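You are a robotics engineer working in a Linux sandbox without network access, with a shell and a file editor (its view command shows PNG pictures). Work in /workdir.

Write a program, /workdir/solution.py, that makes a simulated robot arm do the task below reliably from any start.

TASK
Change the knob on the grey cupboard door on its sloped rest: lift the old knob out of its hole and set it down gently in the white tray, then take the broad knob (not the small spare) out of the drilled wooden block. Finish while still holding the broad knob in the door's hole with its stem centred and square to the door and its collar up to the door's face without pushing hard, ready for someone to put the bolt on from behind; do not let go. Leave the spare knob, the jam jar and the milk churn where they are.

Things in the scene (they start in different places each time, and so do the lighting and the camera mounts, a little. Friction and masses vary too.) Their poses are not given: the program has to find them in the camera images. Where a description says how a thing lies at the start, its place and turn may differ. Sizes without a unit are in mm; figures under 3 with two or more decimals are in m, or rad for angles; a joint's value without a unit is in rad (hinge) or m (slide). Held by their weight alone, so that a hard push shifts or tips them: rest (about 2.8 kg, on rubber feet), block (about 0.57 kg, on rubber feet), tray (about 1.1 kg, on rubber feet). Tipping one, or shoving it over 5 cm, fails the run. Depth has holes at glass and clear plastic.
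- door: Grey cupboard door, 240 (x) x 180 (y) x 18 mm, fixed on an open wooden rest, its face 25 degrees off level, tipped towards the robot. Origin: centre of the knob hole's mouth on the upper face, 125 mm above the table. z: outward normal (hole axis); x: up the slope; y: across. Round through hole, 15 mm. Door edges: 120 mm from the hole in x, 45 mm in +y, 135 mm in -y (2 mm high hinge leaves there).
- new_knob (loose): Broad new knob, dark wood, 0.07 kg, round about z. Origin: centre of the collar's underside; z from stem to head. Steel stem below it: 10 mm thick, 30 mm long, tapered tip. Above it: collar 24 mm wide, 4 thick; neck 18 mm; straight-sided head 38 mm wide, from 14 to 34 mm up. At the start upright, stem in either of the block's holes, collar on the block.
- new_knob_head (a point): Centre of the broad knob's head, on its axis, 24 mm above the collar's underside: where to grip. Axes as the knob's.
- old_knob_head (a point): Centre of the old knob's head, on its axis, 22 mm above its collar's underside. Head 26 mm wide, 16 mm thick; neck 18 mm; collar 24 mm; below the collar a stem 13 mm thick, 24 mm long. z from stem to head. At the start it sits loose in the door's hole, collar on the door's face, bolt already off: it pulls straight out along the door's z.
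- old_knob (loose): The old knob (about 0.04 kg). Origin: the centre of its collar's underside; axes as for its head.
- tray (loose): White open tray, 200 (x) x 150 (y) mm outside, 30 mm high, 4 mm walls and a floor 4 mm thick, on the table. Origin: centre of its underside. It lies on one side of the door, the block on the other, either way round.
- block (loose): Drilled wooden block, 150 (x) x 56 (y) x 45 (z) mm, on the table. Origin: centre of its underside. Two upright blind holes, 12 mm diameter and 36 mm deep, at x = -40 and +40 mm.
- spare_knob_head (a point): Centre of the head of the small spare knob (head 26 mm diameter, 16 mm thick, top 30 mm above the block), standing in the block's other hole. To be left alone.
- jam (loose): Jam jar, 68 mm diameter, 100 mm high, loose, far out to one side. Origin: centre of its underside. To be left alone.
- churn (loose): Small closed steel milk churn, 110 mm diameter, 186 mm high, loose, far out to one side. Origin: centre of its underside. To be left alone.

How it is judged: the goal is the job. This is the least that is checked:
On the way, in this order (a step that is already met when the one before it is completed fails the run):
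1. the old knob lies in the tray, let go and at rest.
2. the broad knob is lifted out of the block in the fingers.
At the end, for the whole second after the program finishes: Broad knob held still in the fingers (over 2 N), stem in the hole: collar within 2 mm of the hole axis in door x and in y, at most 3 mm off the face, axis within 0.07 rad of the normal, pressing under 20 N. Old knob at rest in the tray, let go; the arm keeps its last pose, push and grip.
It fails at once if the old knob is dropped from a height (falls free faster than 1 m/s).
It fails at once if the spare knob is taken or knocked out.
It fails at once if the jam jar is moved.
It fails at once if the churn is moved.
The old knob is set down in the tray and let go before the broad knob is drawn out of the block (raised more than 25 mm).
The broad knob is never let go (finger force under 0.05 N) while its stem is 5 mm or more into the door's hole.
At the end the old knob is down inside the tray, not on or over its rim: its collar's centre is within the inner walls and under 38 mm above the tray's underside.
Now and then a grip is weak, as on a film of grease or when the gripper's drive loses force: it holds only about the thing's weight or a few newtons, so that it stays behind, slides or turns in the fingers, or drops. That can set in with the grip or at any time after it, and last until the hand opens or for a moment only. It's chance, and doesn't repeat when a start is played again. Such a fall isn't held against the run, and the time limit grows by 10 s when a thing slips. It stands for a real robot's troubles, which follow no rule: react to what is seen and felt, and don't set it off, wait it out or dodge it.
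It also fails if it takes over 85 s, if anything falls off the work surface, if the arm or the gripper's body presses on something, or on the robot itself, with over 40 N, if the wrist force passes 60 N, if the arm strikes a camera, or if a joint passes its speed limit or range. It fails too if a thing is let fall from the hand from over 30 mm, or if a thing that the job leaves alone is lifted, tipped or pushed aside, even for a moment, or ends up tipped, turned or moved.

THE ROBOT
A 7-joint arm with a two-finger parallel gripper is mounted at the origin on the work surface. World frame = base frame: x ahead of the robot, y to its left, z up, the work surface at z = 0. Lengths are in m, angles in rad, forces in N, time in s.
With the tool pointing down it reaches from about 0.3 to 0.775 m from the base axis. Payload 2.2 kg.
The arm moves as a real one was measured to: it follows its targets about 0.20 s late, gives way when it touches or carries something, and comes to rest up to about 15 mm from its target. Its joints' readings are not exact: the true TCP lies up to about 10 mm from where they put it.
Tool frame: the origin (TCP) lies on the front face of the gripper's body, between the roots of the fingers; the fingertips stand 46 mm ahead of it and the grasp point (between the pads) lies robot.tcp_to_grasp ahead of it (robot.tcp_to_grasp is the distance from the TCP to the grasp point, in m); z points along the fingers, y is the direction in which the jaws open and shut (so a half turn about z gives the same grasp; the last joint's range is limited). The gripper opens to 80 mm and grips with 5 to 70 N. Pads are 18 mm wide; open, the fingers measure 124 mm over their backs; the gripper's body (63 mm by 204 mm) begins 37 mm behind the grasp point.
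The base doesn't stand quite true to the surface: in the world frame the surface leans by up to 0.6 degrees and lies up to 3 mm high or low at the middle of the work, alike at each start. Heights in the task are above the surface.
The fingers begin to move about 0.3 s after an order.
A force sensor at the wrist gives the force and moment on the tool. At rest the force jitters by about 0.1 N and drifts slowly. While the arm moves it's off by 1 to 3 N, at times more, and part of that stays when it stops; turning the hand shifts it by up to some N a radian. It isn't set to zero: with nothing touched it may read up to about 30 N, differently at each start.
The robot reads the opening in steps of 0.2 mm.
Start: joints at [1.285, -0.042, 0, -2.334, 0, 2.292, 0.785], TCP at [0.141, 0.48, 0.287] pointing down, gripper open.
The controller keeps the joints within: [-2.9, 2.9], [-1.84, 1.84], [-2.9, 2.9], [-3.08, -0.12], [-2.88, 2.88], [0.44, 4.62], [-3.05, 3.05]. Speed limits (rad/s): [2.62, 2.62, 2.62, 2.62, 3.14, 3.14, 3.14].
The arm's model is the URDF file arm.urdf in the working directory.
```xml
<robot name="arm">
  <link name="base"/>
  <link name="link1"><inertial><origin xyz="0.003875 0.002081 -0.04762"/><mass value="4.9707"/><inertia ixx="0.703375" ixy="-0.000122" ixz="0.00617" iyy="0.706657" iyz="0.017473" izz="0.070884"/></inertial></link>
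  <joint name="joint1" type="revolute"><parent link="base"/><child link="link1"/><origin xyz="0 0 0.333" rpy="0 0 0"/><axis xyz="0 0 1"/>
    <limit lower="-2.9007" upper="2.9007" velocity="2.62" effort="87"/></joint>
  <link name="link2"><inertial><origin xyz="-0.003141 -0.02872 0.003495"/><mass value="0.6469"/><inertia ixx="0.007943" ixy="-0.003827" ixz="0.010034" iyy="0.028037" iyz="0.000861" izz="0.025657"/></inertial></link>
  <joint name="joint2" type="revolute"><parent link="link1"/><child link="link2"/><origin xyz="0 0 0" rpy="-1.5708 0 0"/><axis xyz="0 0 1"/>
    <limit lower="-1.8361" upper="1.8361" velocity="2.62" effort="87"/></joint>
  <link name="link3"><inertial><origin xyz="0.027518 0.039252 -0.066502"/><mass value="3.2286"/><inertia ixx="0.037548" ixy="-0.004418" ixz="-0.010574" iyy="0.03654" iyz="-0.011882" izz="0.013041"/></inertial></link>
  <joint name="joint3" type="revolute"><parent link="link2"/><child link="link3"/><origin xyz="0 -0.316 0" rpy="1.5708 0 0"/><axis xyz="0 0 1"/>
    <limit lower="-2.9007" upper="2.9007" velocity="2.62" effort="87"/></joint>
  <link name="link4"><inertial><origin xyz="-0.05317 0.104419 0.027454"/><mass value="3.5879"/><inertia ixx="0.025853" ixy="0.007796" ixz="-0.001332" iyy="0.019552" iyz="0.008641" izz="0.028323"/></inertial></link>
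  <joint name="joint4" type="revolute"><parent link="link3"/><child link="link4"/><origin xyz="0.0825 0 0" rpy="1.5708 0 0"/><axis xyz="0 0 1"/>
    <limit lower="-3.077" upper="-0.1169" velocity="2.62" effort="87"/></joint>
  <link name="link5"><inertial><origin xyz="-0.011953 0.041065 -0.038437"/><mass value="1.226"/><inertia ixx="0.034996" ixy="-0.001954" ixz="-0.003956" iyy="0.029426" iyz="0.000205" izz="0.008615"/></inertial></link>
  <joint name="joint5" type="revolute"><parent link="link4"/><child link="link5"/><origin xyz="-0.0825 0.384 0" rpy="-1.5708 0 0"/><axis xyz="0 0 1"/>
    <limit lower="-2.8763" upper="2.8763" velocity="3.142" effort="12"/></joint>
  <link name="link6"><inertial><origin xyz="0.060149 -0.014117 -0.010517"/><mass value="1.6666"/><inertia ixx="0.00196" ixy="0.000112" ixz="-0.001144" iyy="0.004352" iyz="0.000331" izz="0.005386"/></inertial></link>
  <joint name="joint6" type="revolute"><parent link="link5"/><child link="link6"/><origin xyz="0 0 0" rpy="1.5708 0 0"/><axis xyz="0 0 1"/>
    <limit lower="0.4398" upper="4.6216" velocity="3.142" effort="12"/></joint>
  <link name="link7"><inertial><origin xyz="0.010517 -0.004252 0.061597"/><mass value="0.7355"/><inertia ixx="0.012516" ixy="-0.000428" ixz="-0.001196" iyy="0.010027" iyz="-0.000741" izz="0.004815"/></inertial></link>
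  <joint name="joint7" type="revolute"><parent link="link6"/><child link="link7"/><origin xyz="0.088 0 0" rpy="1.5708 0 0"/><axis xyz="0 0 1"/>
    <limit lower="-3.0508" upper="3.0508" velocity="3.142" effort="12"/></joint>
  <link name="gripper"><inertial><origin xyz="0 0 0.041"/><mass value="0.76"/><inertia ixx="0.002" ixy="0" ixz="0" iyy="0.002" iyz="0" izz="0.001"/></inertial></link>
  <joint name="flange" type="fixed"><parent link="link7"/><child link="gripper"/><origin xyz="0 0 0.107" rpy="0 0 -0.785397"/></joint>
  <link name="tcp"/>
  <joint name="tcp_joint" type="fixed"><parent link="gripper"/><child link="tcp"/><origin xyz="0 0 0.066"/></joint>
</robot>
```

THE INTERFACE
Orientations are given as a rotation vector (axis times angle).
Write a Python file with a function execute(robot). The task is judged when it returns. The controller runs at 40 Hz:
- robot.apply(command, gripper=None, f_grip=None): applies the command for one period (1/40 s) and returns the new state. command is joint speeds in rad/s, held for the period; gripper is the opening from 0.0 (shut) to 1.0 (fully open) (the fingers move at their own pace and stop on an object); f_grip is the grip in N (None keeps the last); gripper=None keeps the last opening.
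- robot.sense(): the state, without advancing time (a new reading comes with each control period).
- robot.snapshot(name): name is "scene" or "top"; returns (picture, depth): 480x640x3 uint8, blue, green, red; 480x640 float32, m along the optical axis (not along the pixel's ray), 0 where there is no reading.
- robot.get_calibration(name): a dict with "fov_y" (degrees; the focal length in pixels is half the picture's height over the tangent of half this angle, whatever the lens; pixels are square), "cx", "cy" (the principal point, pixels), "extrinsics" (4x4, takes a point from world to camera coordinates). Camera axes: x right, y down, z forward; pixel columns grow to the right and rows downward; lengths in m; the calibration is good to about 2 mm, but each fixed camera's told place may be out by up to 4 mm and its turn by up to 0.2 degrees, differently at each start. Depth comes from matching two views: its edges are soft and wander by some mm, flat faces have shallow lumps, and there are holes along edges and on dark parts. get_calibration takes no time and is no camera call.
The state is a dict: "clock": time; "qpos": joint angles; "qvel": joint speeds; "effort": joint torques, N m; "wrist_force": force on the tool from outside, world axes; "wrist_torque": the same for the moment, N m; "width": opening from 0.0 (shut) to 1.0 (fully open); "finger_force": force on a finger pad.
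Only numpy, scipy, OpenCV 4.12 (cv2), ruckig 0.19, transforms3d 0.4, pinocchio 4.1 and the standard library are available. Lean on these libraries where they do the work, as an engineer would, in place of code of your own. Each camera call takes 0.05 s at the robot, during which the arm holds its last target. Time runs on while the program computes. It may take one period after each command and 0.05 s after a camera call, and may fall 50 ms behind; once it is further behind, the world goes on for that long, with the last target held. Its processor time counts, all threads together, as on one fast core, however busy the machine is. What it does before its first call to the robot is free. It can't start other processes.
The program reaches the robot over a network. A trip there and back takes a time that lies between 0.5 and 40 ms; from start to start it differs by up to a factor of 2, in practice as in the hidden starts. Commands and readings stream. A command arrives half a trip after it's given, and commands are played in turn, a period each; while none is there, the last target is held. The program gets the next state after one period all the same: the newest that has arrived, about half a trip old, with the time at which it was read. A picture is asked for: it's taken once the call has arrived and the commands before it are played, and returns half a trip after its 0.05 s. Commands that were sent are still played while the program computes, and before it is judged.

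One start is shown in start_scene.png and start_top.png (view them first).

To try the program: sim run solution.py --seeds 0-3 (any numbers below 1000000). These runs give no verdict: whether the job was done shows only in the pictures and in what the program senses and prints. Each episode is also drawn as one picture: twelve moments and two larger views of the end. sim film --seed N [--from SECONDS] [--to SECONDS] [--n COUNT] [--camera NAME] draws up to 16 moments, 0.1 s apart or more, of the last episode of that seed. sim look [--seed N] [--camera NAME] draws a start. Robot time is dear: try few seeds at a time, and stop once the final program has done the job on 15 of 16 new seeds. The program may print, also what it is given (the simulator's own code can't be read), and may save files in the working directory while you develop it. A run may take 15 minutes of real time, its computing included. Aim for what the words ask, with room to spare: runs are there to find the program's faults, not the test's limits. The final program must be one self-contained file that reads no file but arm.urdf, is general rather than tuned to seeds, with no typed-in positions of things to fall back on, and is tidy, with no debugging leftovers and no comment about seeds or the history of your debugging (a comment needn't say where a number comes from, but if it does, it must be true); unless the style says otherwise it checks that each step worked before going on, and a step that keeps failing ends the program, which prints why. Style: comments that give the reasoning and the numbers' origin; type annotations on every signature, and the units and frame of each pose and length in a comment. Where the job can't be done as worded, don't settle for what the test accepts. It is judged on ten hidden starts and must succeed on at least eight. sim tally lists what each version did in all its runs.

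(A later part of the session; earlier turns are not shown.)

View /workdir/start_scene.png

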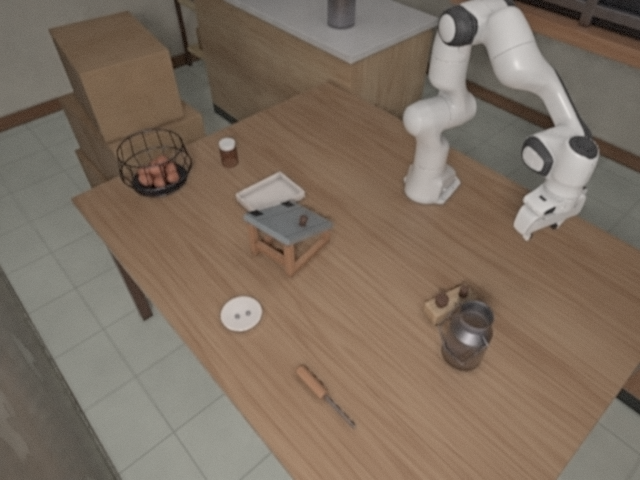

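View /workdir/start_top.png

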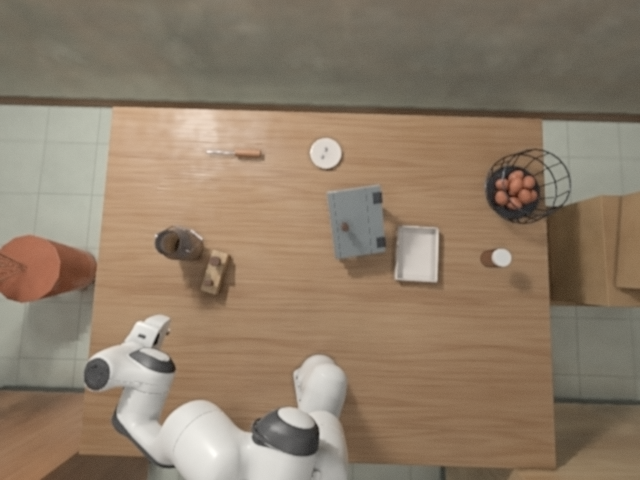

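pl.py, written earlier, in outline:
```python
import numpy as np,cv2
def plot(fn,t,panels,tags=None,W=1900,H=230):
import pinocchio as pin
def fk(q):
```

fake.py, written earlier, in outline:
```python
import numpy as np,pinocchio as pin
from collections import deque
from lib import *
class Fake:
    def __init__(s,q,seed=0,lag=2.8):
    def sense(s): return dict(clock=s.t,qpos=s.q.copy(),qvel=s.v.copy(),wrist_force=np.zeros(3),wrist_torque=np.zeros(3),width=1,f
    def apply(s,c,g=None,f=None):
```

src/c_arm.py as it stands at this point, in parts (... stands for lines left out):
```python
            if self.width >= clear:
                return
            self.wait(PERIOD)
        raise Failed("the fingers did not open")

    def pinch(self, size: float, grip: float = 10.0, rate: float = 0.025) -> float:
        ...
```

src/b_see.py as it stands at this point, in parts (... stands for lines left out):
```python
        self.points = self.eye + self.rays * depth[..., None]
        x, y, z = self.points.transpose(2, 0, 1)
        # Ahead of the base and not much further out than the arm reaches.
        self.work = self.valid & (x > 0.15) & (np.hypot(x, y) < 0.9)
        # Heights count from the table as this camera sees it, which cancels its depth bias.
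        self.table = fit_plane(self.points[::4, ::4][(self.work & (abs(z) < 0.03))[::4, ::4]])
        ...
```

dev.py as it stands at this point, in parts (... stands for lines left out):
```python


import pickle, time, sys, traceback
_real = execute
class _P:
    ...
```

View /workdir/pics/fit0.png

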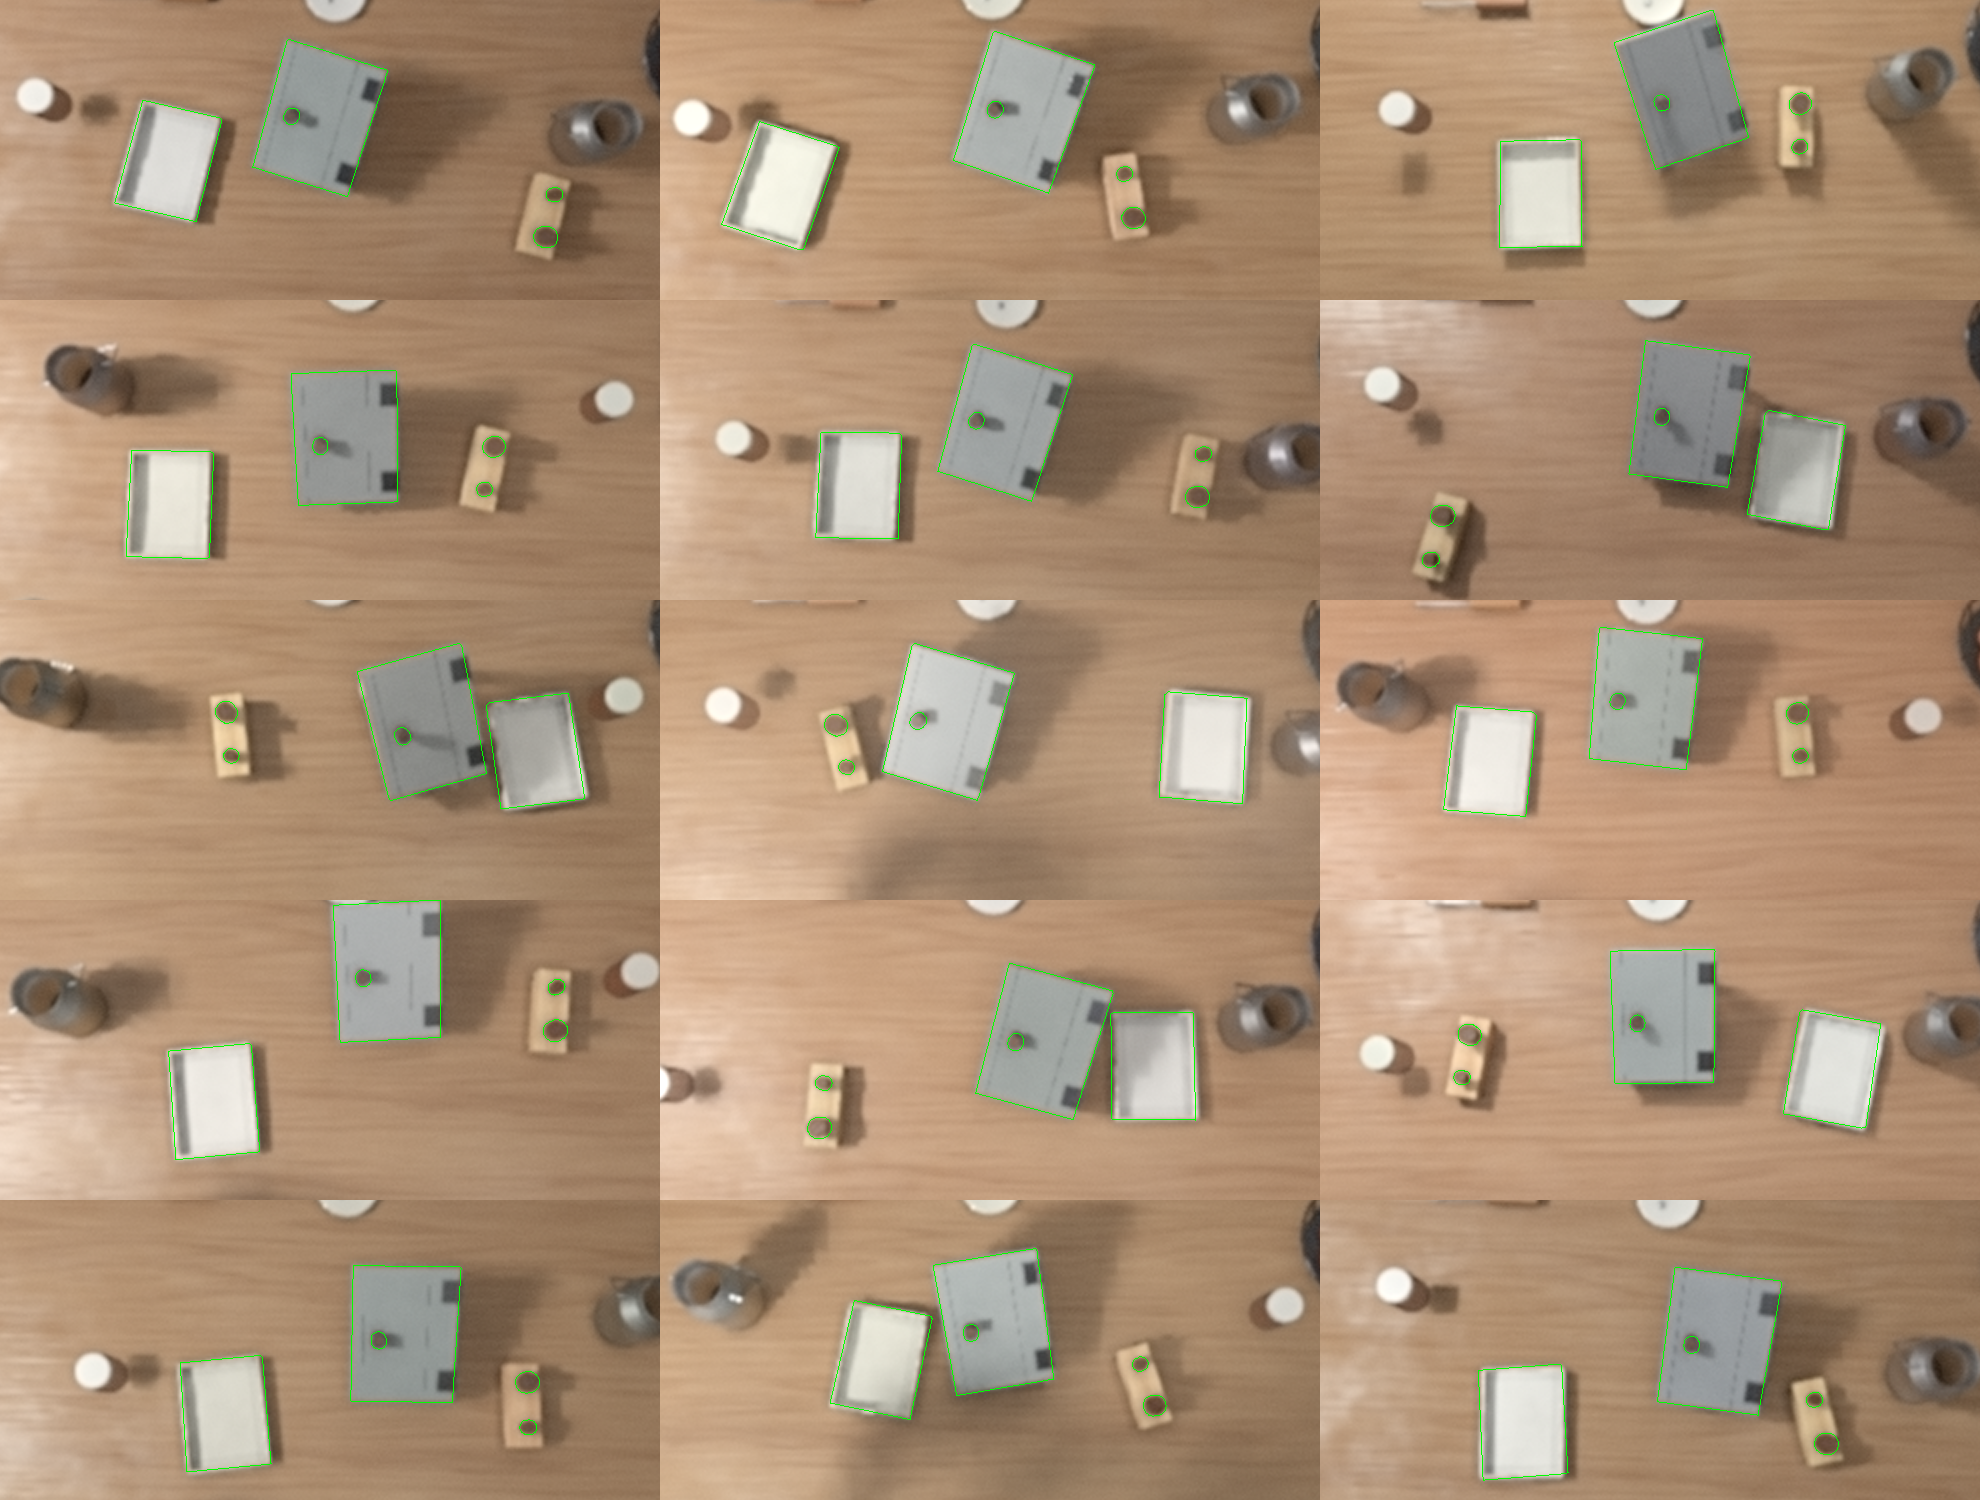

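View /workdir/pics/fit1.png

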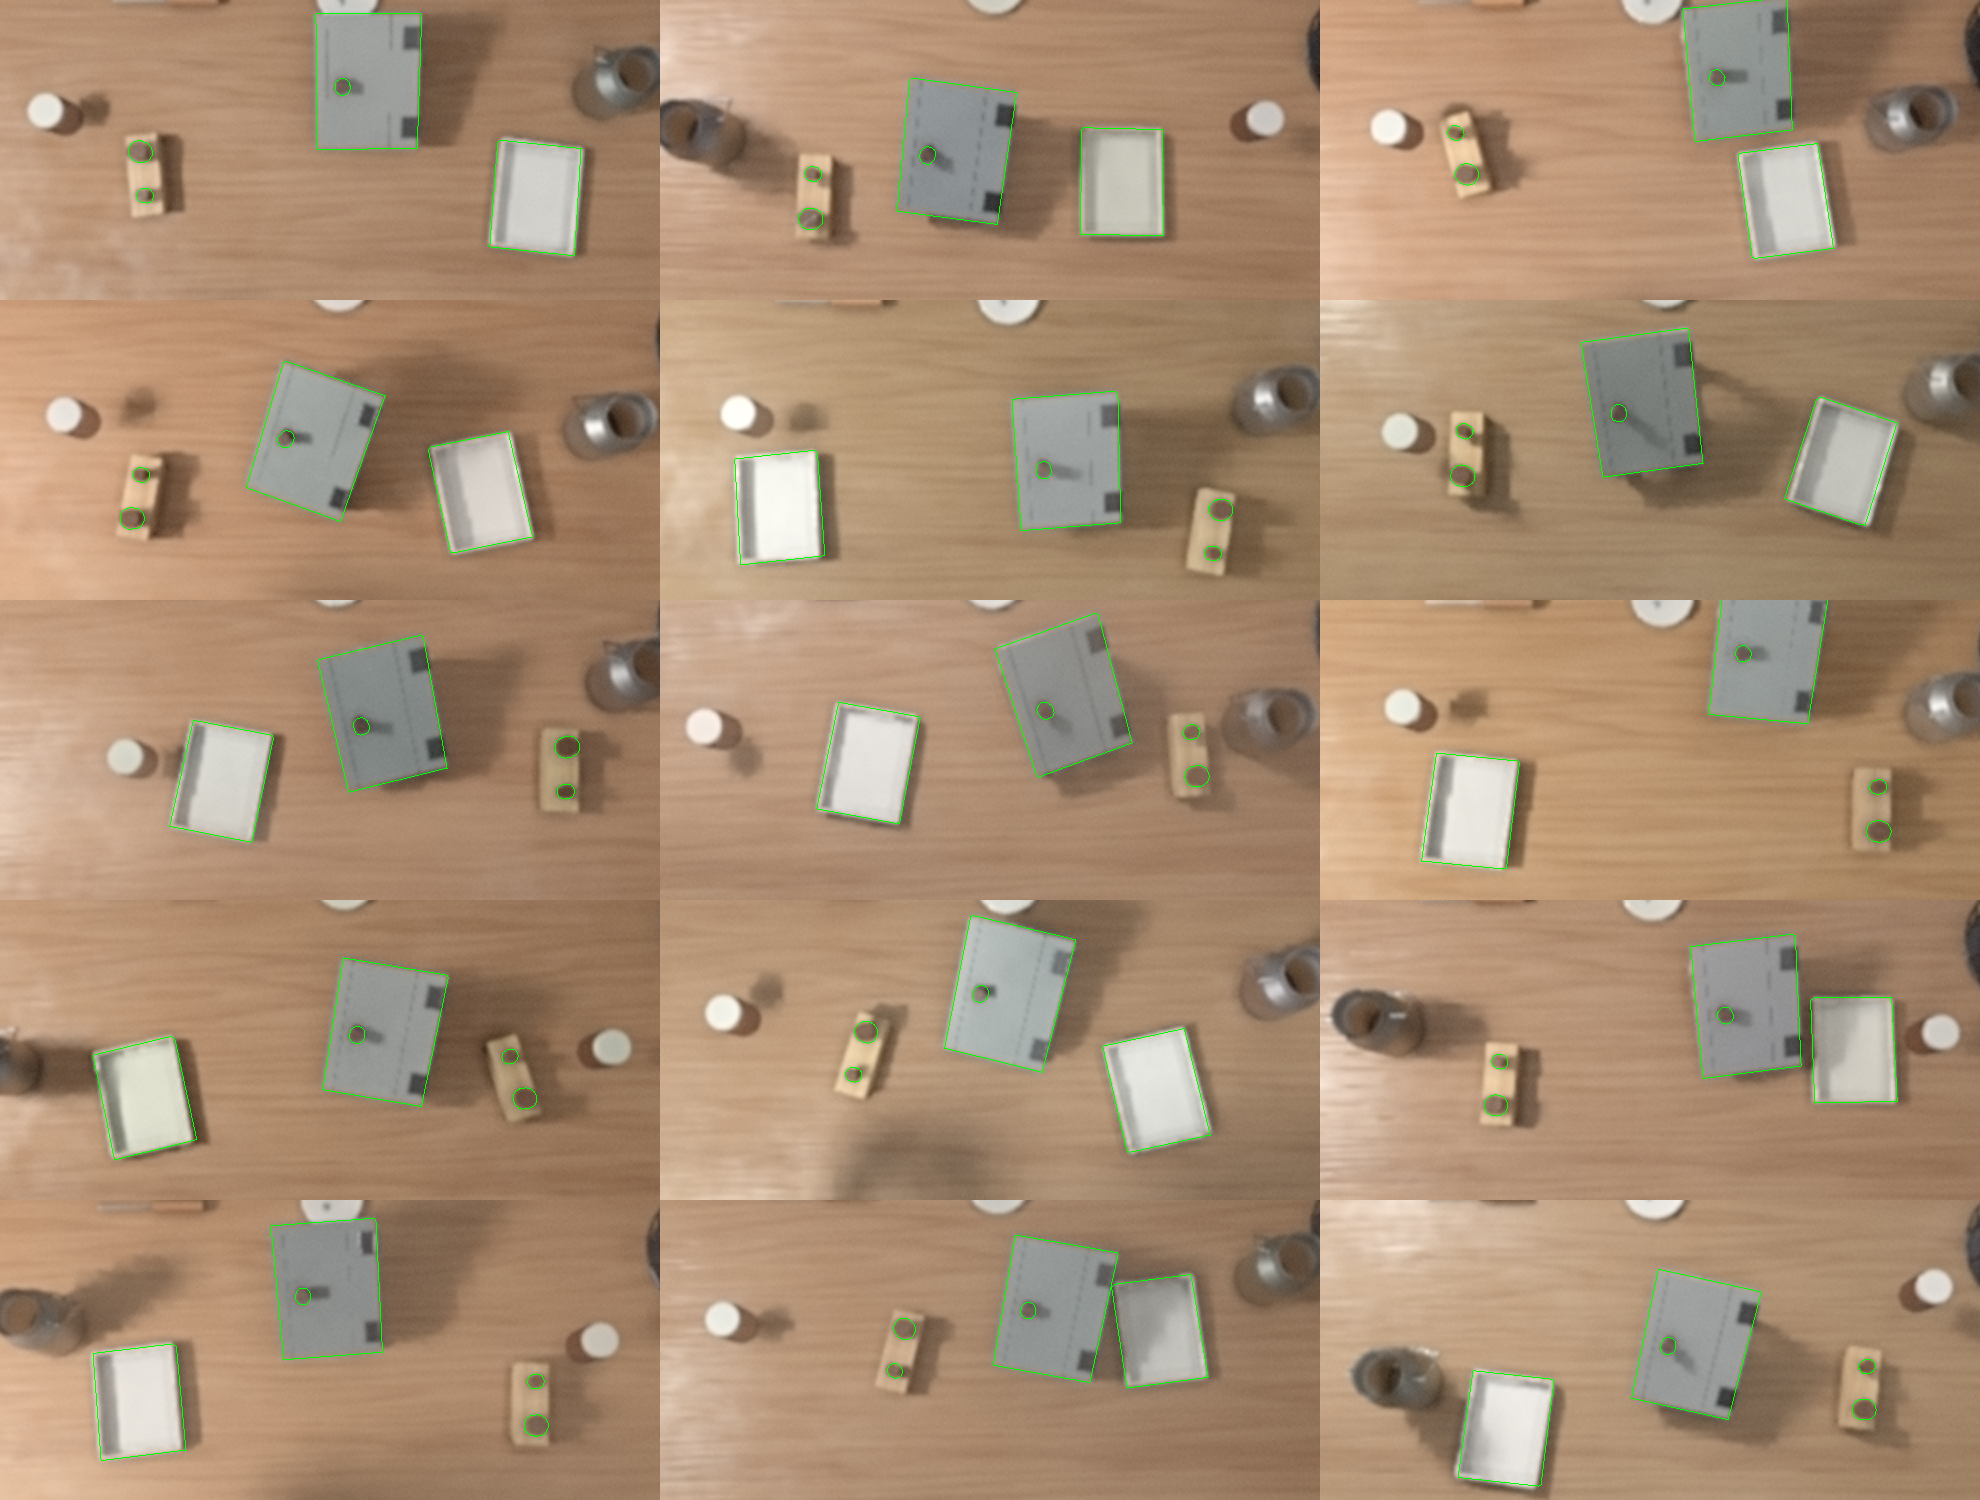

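```bash
cd /workdir; sed -i 's/np.hypot(x, y) < 0.9)/np.hypot(x, y) < 0.95)/' src/b_see.py
cat > src/c_arm.py <<'E'


# ---------------------------------------------------------------------------- moving and feeling

PERIOD = 1 / 40  # s
# The hand, from the task description, m.
FULL_OPENING = 0.080
FINGER_LENGTH = 0.046  # TCP to fingertips
BODY_HALF = np.array([0.0315, 0.102])  # the gripper's body, in tool x and y
# The moment is taken about the origin of joint 7 (found by pushing on the fingers), which the
# URDF puts 107 + 66 mm behind the TCP.
SENSOR_TO_TCP = 0.173
# The servo behaves as a spring and damper on each joint plus one on the flange. These round values
# match a least-squares fit to the torques it reports; the delay in that fit is about 3 periods.
JOINT_STIFFNESS = np.array([40.0, 30.0, 50.0, 25.0, 35.0, 25.0, 10.0])  # N m/rad
JOINT_DAMPING = np.array([4.0, 6.0, 5.0, 5.0, 3.0, 2.0, 1.0])  # N m s/rad
FLANGE_STIFFNESS = np.array([400.0] * 3 + [15.0] * 3)  # N/m, N m/rad
FLANGE_DAMPING = np.array([37.0] * 3 + [2.0] * 3)  # N s/m, N m s/rad
LAG = 3
# Half the difference and the mean of the torques that move each joint one way and the other, N m,
# measured in free motion. Left alone, this friction stops the tool about 5 mm short.
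FRICTION = np.array([0.88, 1.11, 0.80, 0.80, 1.17, 0.58, 0.40])
BIAS = np.array([0.25, -0.70, -0.33, 0.30, 0.16, 0.24, 0.03])
LIGHT_GRIP, FIRM_GRIP = 10.0, 50.0  # N


def profile(distance: float, speed: float, acceleration: float) -> Iterator[float]:
    """The share of a jerk-limited move that is done after each control period."""
    distance = max(distance, 1e-6)
    request, path = ruckig.InputParameter(1), ruckig.Trajectory(1)
    request.current_position, request.target_position = [0.0], [distance]
    request.max_velocity, request.max_acceleration, request.max_jerk = [speed], [acceleration], [6 * acceleration]
    ruckig.Ruckig(1).calculate(request, path)
    for k in range(1, int(path.duration / PERIOD) + 2):
        yield path.at_time(min(k * PERIOD, path.duration))[0][0] / distance


class Arm:
    """Motion, touch and fingers. All poses are those of the work frame, as read.

    The work frame sits at the grasp point, with y along the jaws' travel and z along the fingers,
    or along the stem of a knob that is held at a slant.
    """

    def __init__(self, robot: Any, model: pin.Model) -> None:
        self.robot, self.model, self.data = robot, model, model.createData()
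        self.tcp, self.flange = model.getFrameId("tcp"), model.getFrameId("gripper")
        self.tip = FINGER_LENGTH - robot.tcp_to_grasp  # m the fingertips stand ahead of the grasp point
        self.slant = 0.0  # rad about y from the tool frame to the work frame
        self.state = robot.sense()
        self.home = np.array(self.state["qpos"])
        self.target = self.home.copy()  # what the servo holds: the sum of the commands
        self.plan = deque([self.home] * LAG, maxlen=LAG)  # the latest wanted joint angles
        self.bias = BIAS.copy()
        self.opening, self.grip = FULL_OPENING, LIGHT_GRIP  # m, N, as ordered
        self.wrenches: deque[Array] = deque(maxlen=8)
        self.zero = np.zeros(6)
        self.touching = False  # stops a contact from being learnt as joint bias

    @property
    def work_frame(self) -> pin.SE3:
        """The work frame in the TCP's frame."""
        return pin.SE3(rot("y", self.slant), self.robot.tcp_to_grasp * UP)

    @property
    def pose(self) -> pin.SE3:
        return self.forward(self.state["qpos"])

    @property
    def planned(self) -> pin.SE3:
        return self.forward(self.plan[-1])

    @property
    def width(self) -> float:
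        """The gap between the pads, m."""
        return self.state["width"] * FULL_OPENING

    def forward(self, q: Array) -> pin.SE3:
        pin.framesForwardKinematics(self.model, self.data, q)
        return self.data.oMf[self.tcp] * self.work_frame

    def solve(self, goal: pin.SE3, q: Array, steps: int = 2) -> Array:
        """Joint angles near q for a pose. Joint 2 stays as it is, which makes the answer unique."""
        for _ in range(steps):
            miss = pin.log6(self.forward(q).actInv(goal)).vector
            jacobian = self.work_frame.inverse().action @ pin.computeFrameJacobian(
                self.model, self.data, q, self.tcp, pin.LOCAL)
            jacobian[:, 1] = 0.0
            move = np.linalg.solve(jacobian.T @ jacobian + 1e-5 * np.eye(7), jacobian.T @ miss)
            q = q + move * min(1.0, 0.15 / max(abs(move).max(), 1e-9))
        return q

    def posture(self, goal: pin.SE3) -> Array | None:
        """Joint angles for a pose with the elbow swung out to the left; None if out of reach.

        With the elbow up, both shoulder and wrist are nearly straight at the door and small moves
        need large joint speeds. Leaning the upper arm by 1 rad or more avoids that. It leans
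        further for a far wrist, which could not otherwise come down to the table.
        """
        tool = goal * self.work_frame.inverse()
        wrist = tool.act(-SENSOR_TO_TCP * UP)
        lean = 1.0 + 2.0 * max(0.0, float(np.hypot(wrist[0], wrist[1])) - 0.6)
        q = np.array([np.arctan2(wrist[1], wrist[0]) + 1.4, lean, -1.6, -2.2, 1.1, 2.0, 0.0])
        turn = (self.forward(q) * self.work_frame.inverse()).rotation.T @ tool.rotation
        q[6] = np.arctan2(turn[1, 0] - turn[0, 1], turn[0, 0] + turn[1, 1])
        q = self.solve(goal, q, 25)
        q[6] = (q[6] + np.pi) % (2 * np.pi) - np.pi
        # 0.15 rad leaves room for the straight moves that follow.
        inside = np.all((q > self.model.lowerPositionLimit + 0.15) & (q < self.model.upperPositionLimit - 0.15))
        return q if inside and np.linalg.norm(pin.log6(self.forward(q).actInv(goal)).vector) < 1e-3 else None

    def step(self, q: Array) -> None:
        """One control period towards q.

        The servo's target is set off from q by just enough to make its spring supply the torque
        that damping, inertia and friction will take.
        """
        if np.any((q < self.model.lowerPositionLimit + 0.03) | (q > self.model.upperPositionLimit - 0.03)):
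            raise Failed("a joint is at the end of its range")
        speed = (q - self.plan[-1]) / PERIOD
        acceleration = np.clip((speed - (self.plan[-1] - self.plan[-2]) / PERIOD) / PERIOD, -3.0, 3.0)
        error = self.plan[-LAG] - self.state["qpos"]
        jacobian = pin.computeFrameJacobian(self.model, self.data, q, self.flange, pin.LOCAL_WORLD_ALIGNED)
        stiffness = np.diag(JOINT_STIFFNESS) + jacobian.T * FLANGE_STIFFNESS @ jacobian
        damping = np.diag(JOINT_DAMPING) + jacobian.T * FLANGE_DAMPING @ jacobian
        inertia = pin.crba(self.model, self.data, q)
        if not self.touching and abs(speed).max() < 0.25:
            learnt = self.bias + np.clip(2.0 * stiffness @ error, -0.6, 0.6) * PERIOD
            self.bias = np.clip(learnt, BIAS - 0.6, BIAS + 0.6)
        heading = np.clip((speed + error / 0.2) / 0.005, -1.0, 1.0)
        # Making up for a little less than all of the friction keeps the joints from hunting.
        torque = damping @ speed + 0.8 * inertia @ acceleration + 0.9 * FRICTION * heading + self.bias
        command = (q + 0.4 * error + np.linalg.solve(stiffness, torque) - self.target) / PERIOD
        command *= min(1.0, 1.8 / max(abs(command).max(), 1e-9))  # rad/s; the lowest limit is 2.62
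        self.target = self.target + command * PERIOD
        self.plan.append(q)
        self.state = self.robot.apply(command, self.opening / FULL_OPENING, self.grip)
        self.wrenches.append(np.r_[self.state["wrist_force"], self.state["wrist_torque"]])

    def wait(self, seconds: float) -> None:
        for _ in range(round(seconds / PERIOD)):
            self.step(self.plan[-1])

    def swing(self, goal: Array) -> None:
        """Move in joint space, along a quadratic Bezier curve that keeps the hand high."""
        start = self.plan[-1]
        bend = (start + goal) / 2
        upright, leaning = sorted((start, goal), key=lambda q: q[1])
        if leaning[1] - upright[1] > 0.7:
            # To or from the start posture a straight line would sink the hand by up to 0.2 m.
            # So the upper arm twists while it is upright, and the elbow opens on the way.
            bend[:6] = upright[:6] + [0.0, 0.0, 0.0, 0.5, 0.3 * leaning[4], -0.45]
            bend[[0, 2]] = leaning[[0, 2]]
        pace = np.array([0.9, 0.9, 0.9, 0.9, 1.1, 1.1, 1.2])  # rad per unit of the path
        span = 2 * (np.maximum(abs(bend - start), abs(goal - bend)) / pace).max()
        for u in profile(span, 1.4, 2.0):
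            self.step((1 - u) ** 2 * start + 2 * u * (1 - u) * bend + u ** 2 * goal)

    def swing_to(self, *goals: pin.SE3) -> None:
        """Swing to whichever of some equally good poses needs the least turn of the hand."""
        options = [q for q in map(self.posture, goals) if q is not None]
        if not options:
            raise Failed(f"the arm cannot reach {np.round(goals[0].translation, 3)}")
        self.swing(min(options, key=lambda q: abs(q[6] - self.plan[-1][6]) + 5.0 * (abs(q[6]) > 2.4)))

    def tare(self) -> None:
        """Come to rest and zero the force sensor, whose offset changes with every large move."""
        self.wait(0.3)
        self.zero = np.mean(self.wrenches, axis=0)

    def load(self, samples: int = 2) -> Array:
        """The force on the hand since the last tare, N, in the work frame.

        Sideways it is worked out from the moment, which resolves about 0.02 N at the fingers and,
        unlike the force reading, stays quiet while the arm moves.
        """
        wrench = np.mean(list(self.wrenches)[-samples:], axis=0) - self.zero
        force, moment = wrench.reshape(2, 3) @ self.pose.rotation
        lever = (SENSOR_TO_TCP + self.robot.tcp_to_grasp) * rot("y", self.slant)[2]
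        return np.array([(moment[1] + lever[0] * force[2]) / lever[2], -moment[0] / lever[2], force[2]])

    def give(self, axes: tuple[bool, bool]) -> Array:
        """This period's step, m, away from a push along the work frame's x and y."""
        push = self.load()[:2] * axes
        push -= np.clip(push, -0.2, 0.2)
        # 10 mm/s per N on an arm of about 0.5 N/mm settles in 0.2 s, well over the servo's delay.
        return self.planned.rotation[:, :2] @ np.clip(0.010 * push, -0.025, 0.025) * PERIOD

    def line(self, move: Array, speed: float, stop: Callable[[], bool] | None = None, yielding: bool = False) -> bool:
        """Move straight by a vector (m) at a speed (m/s). True if it was stopped on the way."""
        goal, done = self.planned, 0.0
        for share in profile(float(np.linalg.norm(move)), speed, 0.4):
            goal.translation += (share - done) * move
            if yielding:
                goal.translation += self.give((self.slant == 0.0, True))  # at a slant, x is too noisy
            done = share
            self.step(self.solve(goal, self.plan[-1]))
            if stop is not None and stop():
                return True
        return False

    def go(self, point: Array, speed: float) -> None:
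        self.line(point - self.planned.translation, speed)

    def feel(self, direction: Array, reach: float, speed: float, force: float, yielding: bool = False) -> Array | None:
        """Move along a unit vector until resisted by a force. Gives the position there, or None."""
        local = direction @ self.planned.rotation

        def resisted() -> bool:
            return self.load() @ local < -force

        self.touching = True
        met = self.line(reach * direction, speed, resisted, yielding)
        if not met:
            self.wait(2 * LAG * PERIOD)
            met = resisted()
        self.touching = False
        return self.pose.translation if met else None

    def open_to(self, opening: float) -> None:
        """Open the fingers to a gap, m, and wait until they are nearly there."""
        self.opening, self.grip, self.touching = opening, LIGHT_GRIP, True
        for _ in range(80):
            if self.width > opening - 0.01:
                self.touching = False
                return
            self.wait(PERIOD)
        raise Failed("the fingers did not open")

    def pinch(self, rate: float) -> None:
        """Close lightly at a rate (m/s), moving aside for the finger that touches first.

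        The hand ends up centred on the thing along the jaws' travel, without having shoved it.
        """
        self.tare()
        self.opening, self.grip, self.touching = self.width, LIGHT_GRIP, True
        goal, calm = self.planned, 0
        for _ in range(round(6.0 / PERIOD)):
            self.opening = max(self.opening - rate * PERIOD, 0.0)
            goal.translation += self.give((False, True))
            self.step(self.solve(goal, self.plan[-1]))
            # Free fingers trail their order by a little over 0.3 s.
            stalled = self.width - self.opening > 0.35 * rate + 0.004 or self.width < 0.002
            shut = stalled or self.state["finger_force"] > 0.7 * LIGHT_GRIP
            calm = calm + 1 if shut and abs(self.load()[1]) < 0.4 else 0
            if calm >= 6:
                break
        self.opening, self.touching = 0.0, False

    def pad_offset(self) -> float:
        """How far along the work frame's x a pinched knob sits from the pads' middle, m.

        The knob, still in its hole, is pressed against either wall with 1.5 N; the twist about z
        over the side force is its lever. Good to about 3 mm.
        """
        start, moments = self.planned, []
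        for sign in (1.0, -1.0):
            self.feel(sign * start.rotation[:, 1], 0.012, 0.008, 1.5)
            self.touching = True
            self.wait(0.3)
            moments.append(np.mean(self.wrenches, axis=0)[3:] @ self.pose.rotation)
        self.go(start.translation, 0.015)
        self.touching = False
        change = moments[0] - moments[1]
        side_force = -change[0] / (SENSOR_TO_TCP + self.robot.tcp_to_grasp)
        return float(change[2] / side_force) if abs(side_force) > 1.5 else 0.0
E
cat > src/d_job.py <<'E'


# ---------------------------------------------------------------------------- the job

FLIP = rot("x", np.pi)  # turns a frame whose z points out of a face into one whose z points into it
# Height of the grasp point in transit, m: a held knob reaches 54 mm lower, the churn is 186 mm high.
TRAVEL = 0.26
# Distance of the grasp point from the door's face in transit, m; about as high as TRAVEL.
STAND_OFF = 0.14
# Gap at the block, m: 12 mm clear of the broad head, with the finger's back 14 mm clear of the spare.
BLOCK_OPENING = 0.062
PLAY = 0.005  # m: a 10 mm stem in a 15 mm hole
ATTEMPTS = 4


class Job:
    """The steps of the task and what has been learnt on the way."""

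    def __init__(self, robot: Any, model: pin.Model) -> None:
        self.robot = robot
        self.first = View(robot)
        self.door, self.tray, self.block = find_door(self.first), find_tray(self.first), find_block(self.first)
        self.normal = self.door.rotation[:, 2]
        self.arm = Arm(robot, model)
        self.offset = np.zeros(3)  # m, from a point as seen to the same point as read
        self.mouth = pin.SE3.Identity()  # the hole's mouth as read, with the hand's axes there
        self.in_block = pin.SE3.Identity()  # the work frame as read when gripping the broad knob
        self.aside = 0.0  # m along the work frame's x from the grasp point to the broad knob's axis

    def run(self) -> None:
        self.locate_hole()
        self.remove_old_knob()
        self.fit_broad_knob()

    def holds(self, knob: Knob) -> bool:
        """Whether the fingers are shut on the knob's head (or the old knob's 24 mm collar)."""
        return abs(self.arm.width - knob.width) < 0.004 and self.arm.opening == 0.0

    def sound(self, knob: Knob) -> bool:
        """Whether the knob is held with something like the ordered force."""
        return self.holds(knob) and self.arm.state["finger_force"] > 0.5 * self.arm.grip

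    def room(self, hand: pin.SE3) -> float:
        """Gap, m, between the gripper's body at a tool pose (as seen) and anything it must pass."""
        view = self.first
        points = np.c_[view.points[view.work][:, :2], view.height[view.work]]
        # Above 0.22 m there is only the arm; the knobs on the block fit between the fingers.
        on_block = np.linalg.norm(points[:, :2] - self.block.translation[:2], axis=1) < 0.07
        points = points[(points[:, 2] > 0.02) & (points[:, 2] < 0.22) & ~(on_block & (points[:, 2] < 0.09))]
        local = (points - hand.translation) @ hand.rotation
        # The body's front, plus 20 mm for the depth's error and for feeling on down to a face.
        beside = local[local[:, 2] < 0.02 - self.robot.tcp_to_grasp]
        return float(np.linalg.norm(np.maximum(abs(beside[:, :2]) - BODY_HALF, 0.0), axis=1).min(initial=1.0))

    def hover(self, point: Array, yaw: float, spread: float) -> None:
        """Swing to above a point (as seen), fingers down, with room to come straight down on it.

        The jaws lie along the yaw, or up to the spread (rad) off it if the door or churn is near.
        """
        turns = sorted(np.linspace(-spread, spread, 9), key=abs)
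        hands = [rot("z", yaw + turn + np.pi / 2) @ FLIP for turn in turns]
        gaps = [min(self.room(pin.SE3(hand, point)), 0.03) for hand in hands]
        DBG('room', np.round(gaps, 3))
        if max(gaps) < 0.008:
            raise Failed(f"there is no room for the hand at {np.round(point, 3)}")
        above = np.r_[(point + self.offset)[:2], TRAVEL]
        self.arm.swing_to(*(pin.SE3(rot("z", half) @ hands[int(np.argmax(gaps))], above) for half in (0.0, np.pi)))

    def rise(self) -> None:
        self.arm.go(np.r_[self.arm.planned.translation[:2], TRAVEL], 0.22)

    def straddle(self, knob: Knob, head: Array) -> None:
        """Bring the open fingers around a standing knob whose head is near a point (as read).

        The fingertips feel for the face under the collar, which gives the head's height exactly.
        """
        arm = self.arm
        down = arm.planned.rotation[:, 2]
        for _ in range(ATTEMPTS):
            arm.go(head - 0.026 * down, 0.2)
            arm.tare()
            face = arm.feel(down, 0.06, 0.022, 3.5)
            if face is None:
                raise Failed(f"nothing was felt under the {knob.name}")
            if (face - head) @ down > -0.005:
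                arm.go(face - (knob.centre - arm.tip) * down, 0.05)
                return
            # Stopped too high: a finger is on the head, and the moment tells which one.
            head = head + 0.012 * np.sign(arm.load()[1]) * arm.planned.rotation[:, 1]
            arm.line(-0.012 * down, 0.05)
        raise Failed(f"the fingers could not get around the {knob.name}")

    def locate_hole(self) -> None:
        """Pinch the old knob across the slope, then along it, which centres the hand on the hole."""
        arm = self.arm
        arm.swing_to(pin.SE3(self.door.rotation @ FLIP, self.door.translation + STAND_OFF * self.normal))
        # The first approach is made with all of the camera's and the arm's error, so it starts high.
        self.straddle(OLD, self.door.translation + (OLD.centre + 0.002) * self.normal)
        arm.pinch(0.03)
        DBG('pinch', arm.width, self.door.actInv(arm.pose.translation) * 1e3)
        if arm.width < OLD.width / 2:  # it may be caught by the pads' edges, so less than full width will do
            raise Failed("the old knob is not where the camera put it")
        arm.open_to(0.062)
        turned = arm.plan[-1].copy()
        turned[6] -= np.copysign(np.pi / 2, turned[6] - 0.3)
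        arm.swing(turned)
        arm.pinch(0.025)
        DBG('pinch', arm.width, self.door.actInv(arm.pose.translation) * 1e3)
        if not self.holds(OLD):
            raise Failed("the fingers did not close on the old knob's head")
        self.mouth = pin.SE3(arm.planned.rotation, arm.pose.translation - OLD.centre * self.normal)
        self.offset = self.mouth.translation - self.door.translation

    def regrip(self, knob: Knob, grasp: Array) -> bool:
        """Let go of a knob that is in its hole, go to its grasp point (as read) and pinch afresh."""
        arm = self.arm
        down = arm.planned.rotation[:, 2]
        if self.holds(knob):
            arm.feel(down, max((grasp - arm.planned.translation) @ down, 0.0), 0.03, 3.5, yielding=True)
        arm.open_to(BLOCK_OPENING)
        arm.tare()
        way = grasp - arm.planned.translation
        if arm.line(way, 0.04, lambda: arm.load()[2] < -5.0):
            return False
        arm.pinch(0.025)
        return self.holds(knob)

    def draw_out(self, knob: Knob) -> bool:
        """Pull a pinched knob straight out of its hole. False if it is no longer to be had there."""
        arm = self.arm
        grasp, out = arm.pose.translation, -arm.planned.rotation[:, 2]
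        for _ in range(ATTEMPTS):
            arm.grip = FIRM_GRIP
            arm.wait(0.3)
            if self.sound(knob) and not arm.line((knob.stem - 0.006) * out, 0.04, lambda: not self.sound(knob), True):
                arm.line(0.014 * out, 0.04, yielding=True)
                if self.holds(knob):
                    return True
            print(f"The grip on the {knob.name} gave way; taking hold again.")
            if not self.regrip(knob, grasp):
                return False
        raise Failed(f"the {knob.name} would not come out of its hole")

    def retreat(self, knob: Knob) -> None:
        """Back off along the fingers to transit height."""
        arm = self.arm
        if not self.holds(knob):
            arm.open_to(BLOCK_OPENING)
        out = -arm.planned.rotation[:, 2]
        arm.line(out * max(TRAVEL - 0.008 - arm.planned.translation[2], 0.0) / out[2], 0.2)

    def search(self, knob: Knob) -> Lying | None:
        """Clear the camera's view and look for a knob that has left the hand."""
        self.arm.slant = 0.0
        self.arm.swing(self.arm.home)
        self.arm.wait(0.2)
        return find_loose(self.first, View(self.robot), knob, self.door, self.tray, self.block)

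    # -- the old knob

    def remove_old_knob(self) -> None:
        arm = self.arm
        self.draw_out(OLD)
        self.retreat(OLD)
        for _ in range(ATTEMPTS):
            if self.holds(OLD):
                self.set_down()
            self.hover_over_block()
            if self.old_knob_rests_in_tray():
                return
            print("The old knob is not in the tray; looking for it.")
            lying = self.search(OLD)
            raise Failed("todo")
        raise Failed("the old knob could not be put in the tray")

    def set_down(self) -> None:
        """Lower the old knob until it bears on the tray's floor, and only then let go."""
        arm = self.arm
        standing = self.tray.translation + (TRAY_WALL + OLD.stem + OLD.centre) * UP
        self.hover(standing, yaw_of(self.tray), 0.7)
        if not self.holds(OLD):
            return
        # 24 mm allows for a knob that has slid down to the fingertips.
        arm.go(standing + self.offset + 0.024 * UP, 0.2)
        arm.tare()
        # If nothing else touches, the fingertips will.
        floor = arm.feel(-UP, 0.024 + OLD.stem + OLD.centre, 0.016, 2.5)
        if floor is None:
            raise Failed("the tray's floor was not felt")
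        DBG('floor', (floor - standing - self.offset) * 1e3, arm.width, arm.state['finger_force'])
        arm.touching, arm.grip = True, LIGHT_GRIP
        arm.go(floor, 0.02)
        # The first millimetres slowly, so as not to flick the knob over.
        for gap in arm.width + np.linspace(0.0, 0.006, 12):
            arm.opening = gap
            arm.wait(PERIOD)
        arm.open_to(BLOCK_OPENING)
        self.rise()

    def old_knob_rests_in_tray(self) -> bool:
        """Whether two looks in a row show the old knob at one place in the tray."""
        before = None
        for _ in range(12):
            now = dark_spot_in_tray(View(self.robot, 1), self.tray)
            DBG('tray spot', now)
            if now is None:
                return False
            if before is not None and np.linalg.norm(now - before) < 0.001:
                return True
            before = now
            self.arm.wait(0.25)
        raise Failed("the old knob does not come to rest in the tray")

    # -- the broad knob

    @property
    def broad_head(self) -> Array:
        """Centre of the broad knob's head in the block, as seen."""
        return self.block.act(np.array([BLOCK_HOLE_X, 0.0, BLOCK_SIZE[2] + BROAD.centre]))

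    def hover_over_block(self) -> None:
        # Jaws along the block: the fingertips land on its top, and the pinch pushes the way it
        # is hard to tip (across, under 3 N would do it).
        self.hover(self.broad_head, yaw_of(self.block), 0.7)

    def take_from_block(self) -> None:
        """From above the block, grip the broad knob and lift it out."""
        arm = self.arm
        self.straddle(BROAD, self.broad_head + self.offset)
        for _ in range(ATTEMPTS):
            arm.pinch(0.018)
            if abs(arm.width - SPARE.width) < 0.002:
                arm.open_to(BLOCK_OPENING)
                raise Failed("the knob taken for the broad one is the small spare")
            if not self.holds(BROAD):
                raise Failed("the fingers did not close on the broad knob's head")
            self.aside = arm.pad_offset()
            DBG('block pinch', arm.width, (arm.pose.translation - self.broad_head - self.offset) * 1e3, self.aside)
            if abs(self.aside) < 0.0065:  # the pads reach 9 mm to either side
                break
            arm.open_to(0.054)
            arm.line(self.aside * arm.planned.rotation[:, 0], 0.02)
        else:
            raise Failed("the broad knob could not be centred on the pads")
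        self.in_block = pin.SE3(arm.planned.rotation, arm.pose.translation)
        self.draw_out(BROAD)
        self.retreat(BROAD)

    def insert(self, seat: Array, pitch: float, spread: tuple[float, float]) -> Array | None:
        """Put the held knob's stem into a hole. Gives the grasp point with the collar down, or None.

        seat: where that point is expected, as read. If the stem lands on the face, it is tried on
        a grid of this pitch (m), the likeliest spots first, given the spread (m) in work x and y.
        """
        arm = self.arm
        axes = arm.planned.rotation
        down = axes[:, 2]
        spots = [pitch * np.array([i + j % 2 / 2, 0.87 * j]) for i in range(-4, 5) for j in range(-3, 4)]
        height = BROAD.stem + 0.014  # room for a knob that has slid down in the fingers
        arm.go(seat - height * down, 0.15)
        arm.tare()
        hint = np.zeros(2)
        for _ in range(14):
            if not self.holds(BROAD):
                return None
            spot = spots.pop(int(np.argmin([np.linalg.norm((s - hint) / spread) for s in spots])))
            arm.go(seat + axes[:, :2] @ spot - height * down, 0.04)
            # Only 4 mm past the seat: in a weak grip the knob would slide up the pads unfelt.
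            end = arm.feel(down, height + 0.004, 0.018, 2.5, yielding=True)
            short = 0.0 if end is None else (seat - end) @ down
            DBG('poke', spot * 1e3, short * 1e3, end is None, arm.load())
            if short < BROAD.stem / 2:
                return arm.pose.translation
            # On the rim the tapered tip is pushed towards the hole; that breaks the tie.
            hint = np.array([0.001 * np.sign(arm.load()[0]), 0.0])
            height = short + 0.005
            arm.go(end - 0.004 * down, 0.04)
        return None

    def middle(self, centre: Array, axis: int) -> tuple[Array, float]:
        """Touch the hole's walls either way along a work axis and stop midway between them.

        Gives that point (as read) and the play, m, which is infinite if a wall was not found.
        """
        arm = self.arm
        way = arm.planned.rotation[:, axis]
        walls = []
        for sign in (1.0, -1.0):
            wall = arm.feel(sign * way, 0.014 + 0.012 * len(walls), 0.007, 0.7)
            if wall is None:
                arm.go(centre, 0.02)
                return centre, np.inf
            walls.append(wall)
        centre = centre + way * ((np.mean(walls, axis=0) - centre) @ way)
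        arm.go(centre, 0.012)
        DBG('play', axis, (walls[0] - walls[1]) @ way * 1e3, self.mouth.actInv(centre) * 1e3)
        return centre, float((walls[0] - walls[1]) @ way)

    def square_up(self) -> Array:
        """Press the collar flat under a light grip, so that a knob that has turned turns back.

        Gives the grasp point (as read) with the collar on the face.
        """
        arm = self.arm
        down = arm.planned.rotation[:, 2]
        arm.grip = 7.0
        arm.wait(0.2)
        arm.touching = True
        # The hand has to follow the head sideways as the knob comes upright.
        arm.line(0.008 * down, 0.006, lambda: arm.load()[2] < -12.0, yielding=True)
        goal = arm.planned
        for _ in range(24):
            goal.translation += arm.give((True, True))
            arm.step(arm.solve(goal, arm.plan[-1]))
        DBG('square', arm.load(), arm.state['finger_force'])
        arm.grip = FIRM_GRIP
        arm.wait(0.1)
        return arm.pose.translation

    def centre_and_seat(self, seated: Array) -> bool:
        """From the collar's first touch (grasp point, as read), centre the stem and seat it lightly."""
        arm = self.arm
        down = arm.planned.rotation[:, 2]
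        for _ in range(3):
            centre = seated - 0.002 * down  # collar off the face, so that only the stem touches
            arm.go(centre, 0.02)
            # The first pass in x brings the one in y onto a diameter, and that one the last.
            for axis in (0, 1, 0):
                centre, play = self.middle(centre, axis)
                if not np.isfinite(play) or not self.holds(BROAD):
                    return False
            # The pads keep the knob square about x. A tilt about y costs 18 mm (the door's
            # thickness) of play per rad: 0.035 rad takes the usual 5.3 mm down to 4.7 mm.
            # Extra play means that the knob turns in a weak grip.
            if PLAY - 0.0003 < play < PLAY + 0.0012:
                break
            print("The broad knob is not square in the fingers; pressing it flat.")
            seated = self.square_up()
            if play > PLAY:
                centre = seated - 0.001 * down
                break
        else:
            return False
        for _ in range(3):
            arm.go(centre, 0.01)
            arm.wait(0.2)
            arm.feel(down, 0.007, 0.005, 2.0)
            arm.touching = True
            arm.wait(0.5)
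            drift = np.linalg.norm(((arm.pose.translation - centre) @ arm.planned.rotation)[:2])
            press = -arm.load(8)[2]
            DBG('end', (arm.pose.translation - centre) @ arm.planned.rotation * 1e3, press, arm.state['finger_force'])
            if not self.holds(BROAD) or arm.state["finger_force"] < 2.5:
                return False
            if drift < 0.001 and 0.6 < press < 10.0:
                print(f"Done: stem {drift * 1e3:.1f} mm from the hole's felt centre, play {play * 1e3:.1f} mm, "
                      f"collar pressing {press:.1f} N, grip {arm.state['finger_force']:.0f} N.")
                return True
        return False

    def put_back(self) -> None:
        """Return the broad knob to its hole in the block, the one safe place to let go of it."""
        arm = self.arm
        arm.swing_to(pin.SE3(self.in_block.rotation, np.r_[self.in_block.translation[:2], TRAVEL]))
        if self.insert(self.in_block.translation, 0.003, (0.004, 0.001)) is None and self.holds(BROAD):
            raise Failed("the broad knob would not go back into the block")
        arm.open_to(BLOCK_OPENING)

    def fit_broad_knob(self) -> None:
        arm = self.arm
        self.take_from_block()
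        for _ in range(ATTEMPTS):
            if self.sound(BROAD):
                seat = self.mouth.act(np.array([-self.aside, 0.0, -BROAD.centre]))
                arm.swing_to(pin.SE3(self.mouth.rotation, seat + (STAND_OFF - BROAD.centre) * self.normal))
                if self.sound(BROAD):
                    seated = self.insert(seat, 0.004, (0.003, 0.0015))
                    if seated is not None and self.centre_and_seat(seated):
                        return
                    self.retreat(BROAD)
            if self.holds(BROAD):
                print("The broad knob is not held well enough; taking it back to the block.")
                self.put_back()
                self.take_from_block()
            else:
                lying = self.search(BROAD)
                raise Failed("todo")
        raise Failed("the broad knob could not be fitted")


def execute(robot: Any) -> None:
    model = pin.buildModelFromUrdf("arm.urdf")
    try:
        Job(robot, model).run()
    except Failed as reason:
        print(f"Stopped: {reason}.")
E
cat > src/b2_loose.py <<'E'


def dark_spot_in_tray(view: View, tray: pin.SE3) -> Array | None:
    """Where something brown lies inside the tray's walls (m, tray x and y), or None."""
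    half = np.array(TRAY_SIZE[:2]) / 2 - 2 * TRAY_WALL
    grid = np.moveaxis(np.mgrid[-half[0]:half[0]:0.002, -half[1]:half[1]:0.002], 0, -1)
    points = np.dstack([grid, np.full(grid.shape[:2], 0.02)]) @ tray.rotation.T + tray.translation
    blueness, lightness = view.sample(view.blueness, points), view.sample(view.lightness, points)
    # Shadows on the white floor are dark too, but they stay grey.
    brown = (blueness < np.median(blueness) - 0.12) & (lightness < np.median(lightness) - 0.3)
    DBG('brown', brown.sum(), blueness.min() - np.median(blueness), lightness.min() - np.median(lightness))
    # The head alone covers 130 of these cells.
    return grid[brown].mean(axis=0) if brown.sum() > 40 else None


def find_loose(*a): return None
E
sed -i 's/a\.sag\.copy/a.bias.copy/; s/^import pickle, time, sys, traceback/&\ndef DBG(*a): print("  ", *[round(float(x),4) if isinstance(x,(float,np.floating)) else x for x in a])/' dev.py
cat > mk.sh <<'E'
cat src/a_head.py src/b_see.py src/b2_loose.py src/c_arm.py src/d_job.py > lib.py; cat lib.py dev.py > t.py; echo "def DBG(*a): pass" >> lib.py
E
sh mk.sh; cat > a7.py <<'E'
from pl import m
from lib import *
from fake import Fake
np.set_printoptions(precision=2,suppress=True,linewidth=170)
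q0=np.array([1.285,-0.042,0,-2.334,0,2.292,0.785]); a=Arm(Fake(q0),m); path=[]
def step(q): a.plan.append(q); path.append(q)
a.step=step
r=np.random.default_rng(0); out=[]
def seg(f):
    path.clear(); path.append(a.plan[-1]); f(); P=np.array(path); return [min(a.forward(q).translation[2] for q in P),abs(np.diff(P,axis=0)).max()*40,len(P)/40,min((P-m.lowerPositionLimit).min(),(m.upperPositionLimit-P).min())]
for i in range(300):
    a.plan.append(q0); R=rot('z',r.uniform(-.4,.4))@rot('y',-DOOR_TILT); o=np.array([r.uniform(.46,.72),r.uniform(-.16,.16),.125]); n=R[:,2]
    s=r.choice([-1,1]); P=[np.array([r.uniform(.3,.63),k*r.uniform(.17,.46),.26]) for k in(s,-s)]; row=[]
    try:
        row+=seg(lambda:a.swing_to(pin.SE3(R@FLIP,o+.14*n))); row+=seg(lambda:a.go(o+.02*n,.2))
        t=a.plan[-1].copy(); t[6]-=np.copysign(np.pi/2,t[6]-.3); a.swing(t); M=a.planned; a.go(o+.14*n,.2)
        for p in P:
            y=r.uniform(-1,1); row+=seg(lambda:a.swing_to(*(pin.SE3(rot('z',y+h)@FLIP,p) for h in(np.pi/2,-np.pi/2)))); row+=seg(lambda:a.go(p-.235*UP,.2)); e=np.linalg.norm(a.planned.translation-p+.235*UP); a.go(p,.2)
            if e>.001: print('miss',p,e)
        qb=a.plan[-1]; row+=seg(lambda:a.swing_to(pin.SE3(M.rotation,o+.14*n))); a.plan.append(qb); row+=seg(lambda:a.swing(q0))
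        out.append(row)
    except Failed as e: print(e,P)
out=np.array(out); print(out.min(0).reshape(-1,4)); print(out.max(0).reshape(-1,4))
E
python a7.py
```

```text
Traceback (most recent call last):
  File "/workdir/a7.py", line 5, in <module>
    q0=np.array([1.285,-0.042,0,-2.334,0,2.292,0.785]); a=Arm(Fake(q0),m); path=[]
                                                              ~~~~^^^^
  File "/workdir/fake.py", line 8, in __init__
    s.f=FRICTION*r.uniform(.88,1.12,7); s.b=SAG+r.uniform(-.15,.15,7); s.h=[q.copy()]*400; s.lag=lag; s.log=[]; s.fid=s.m.getFrameId('gripper')
                                            ^^^
NameError: name 'SAG' is not defined. Did you mean: 'LAG'?
```

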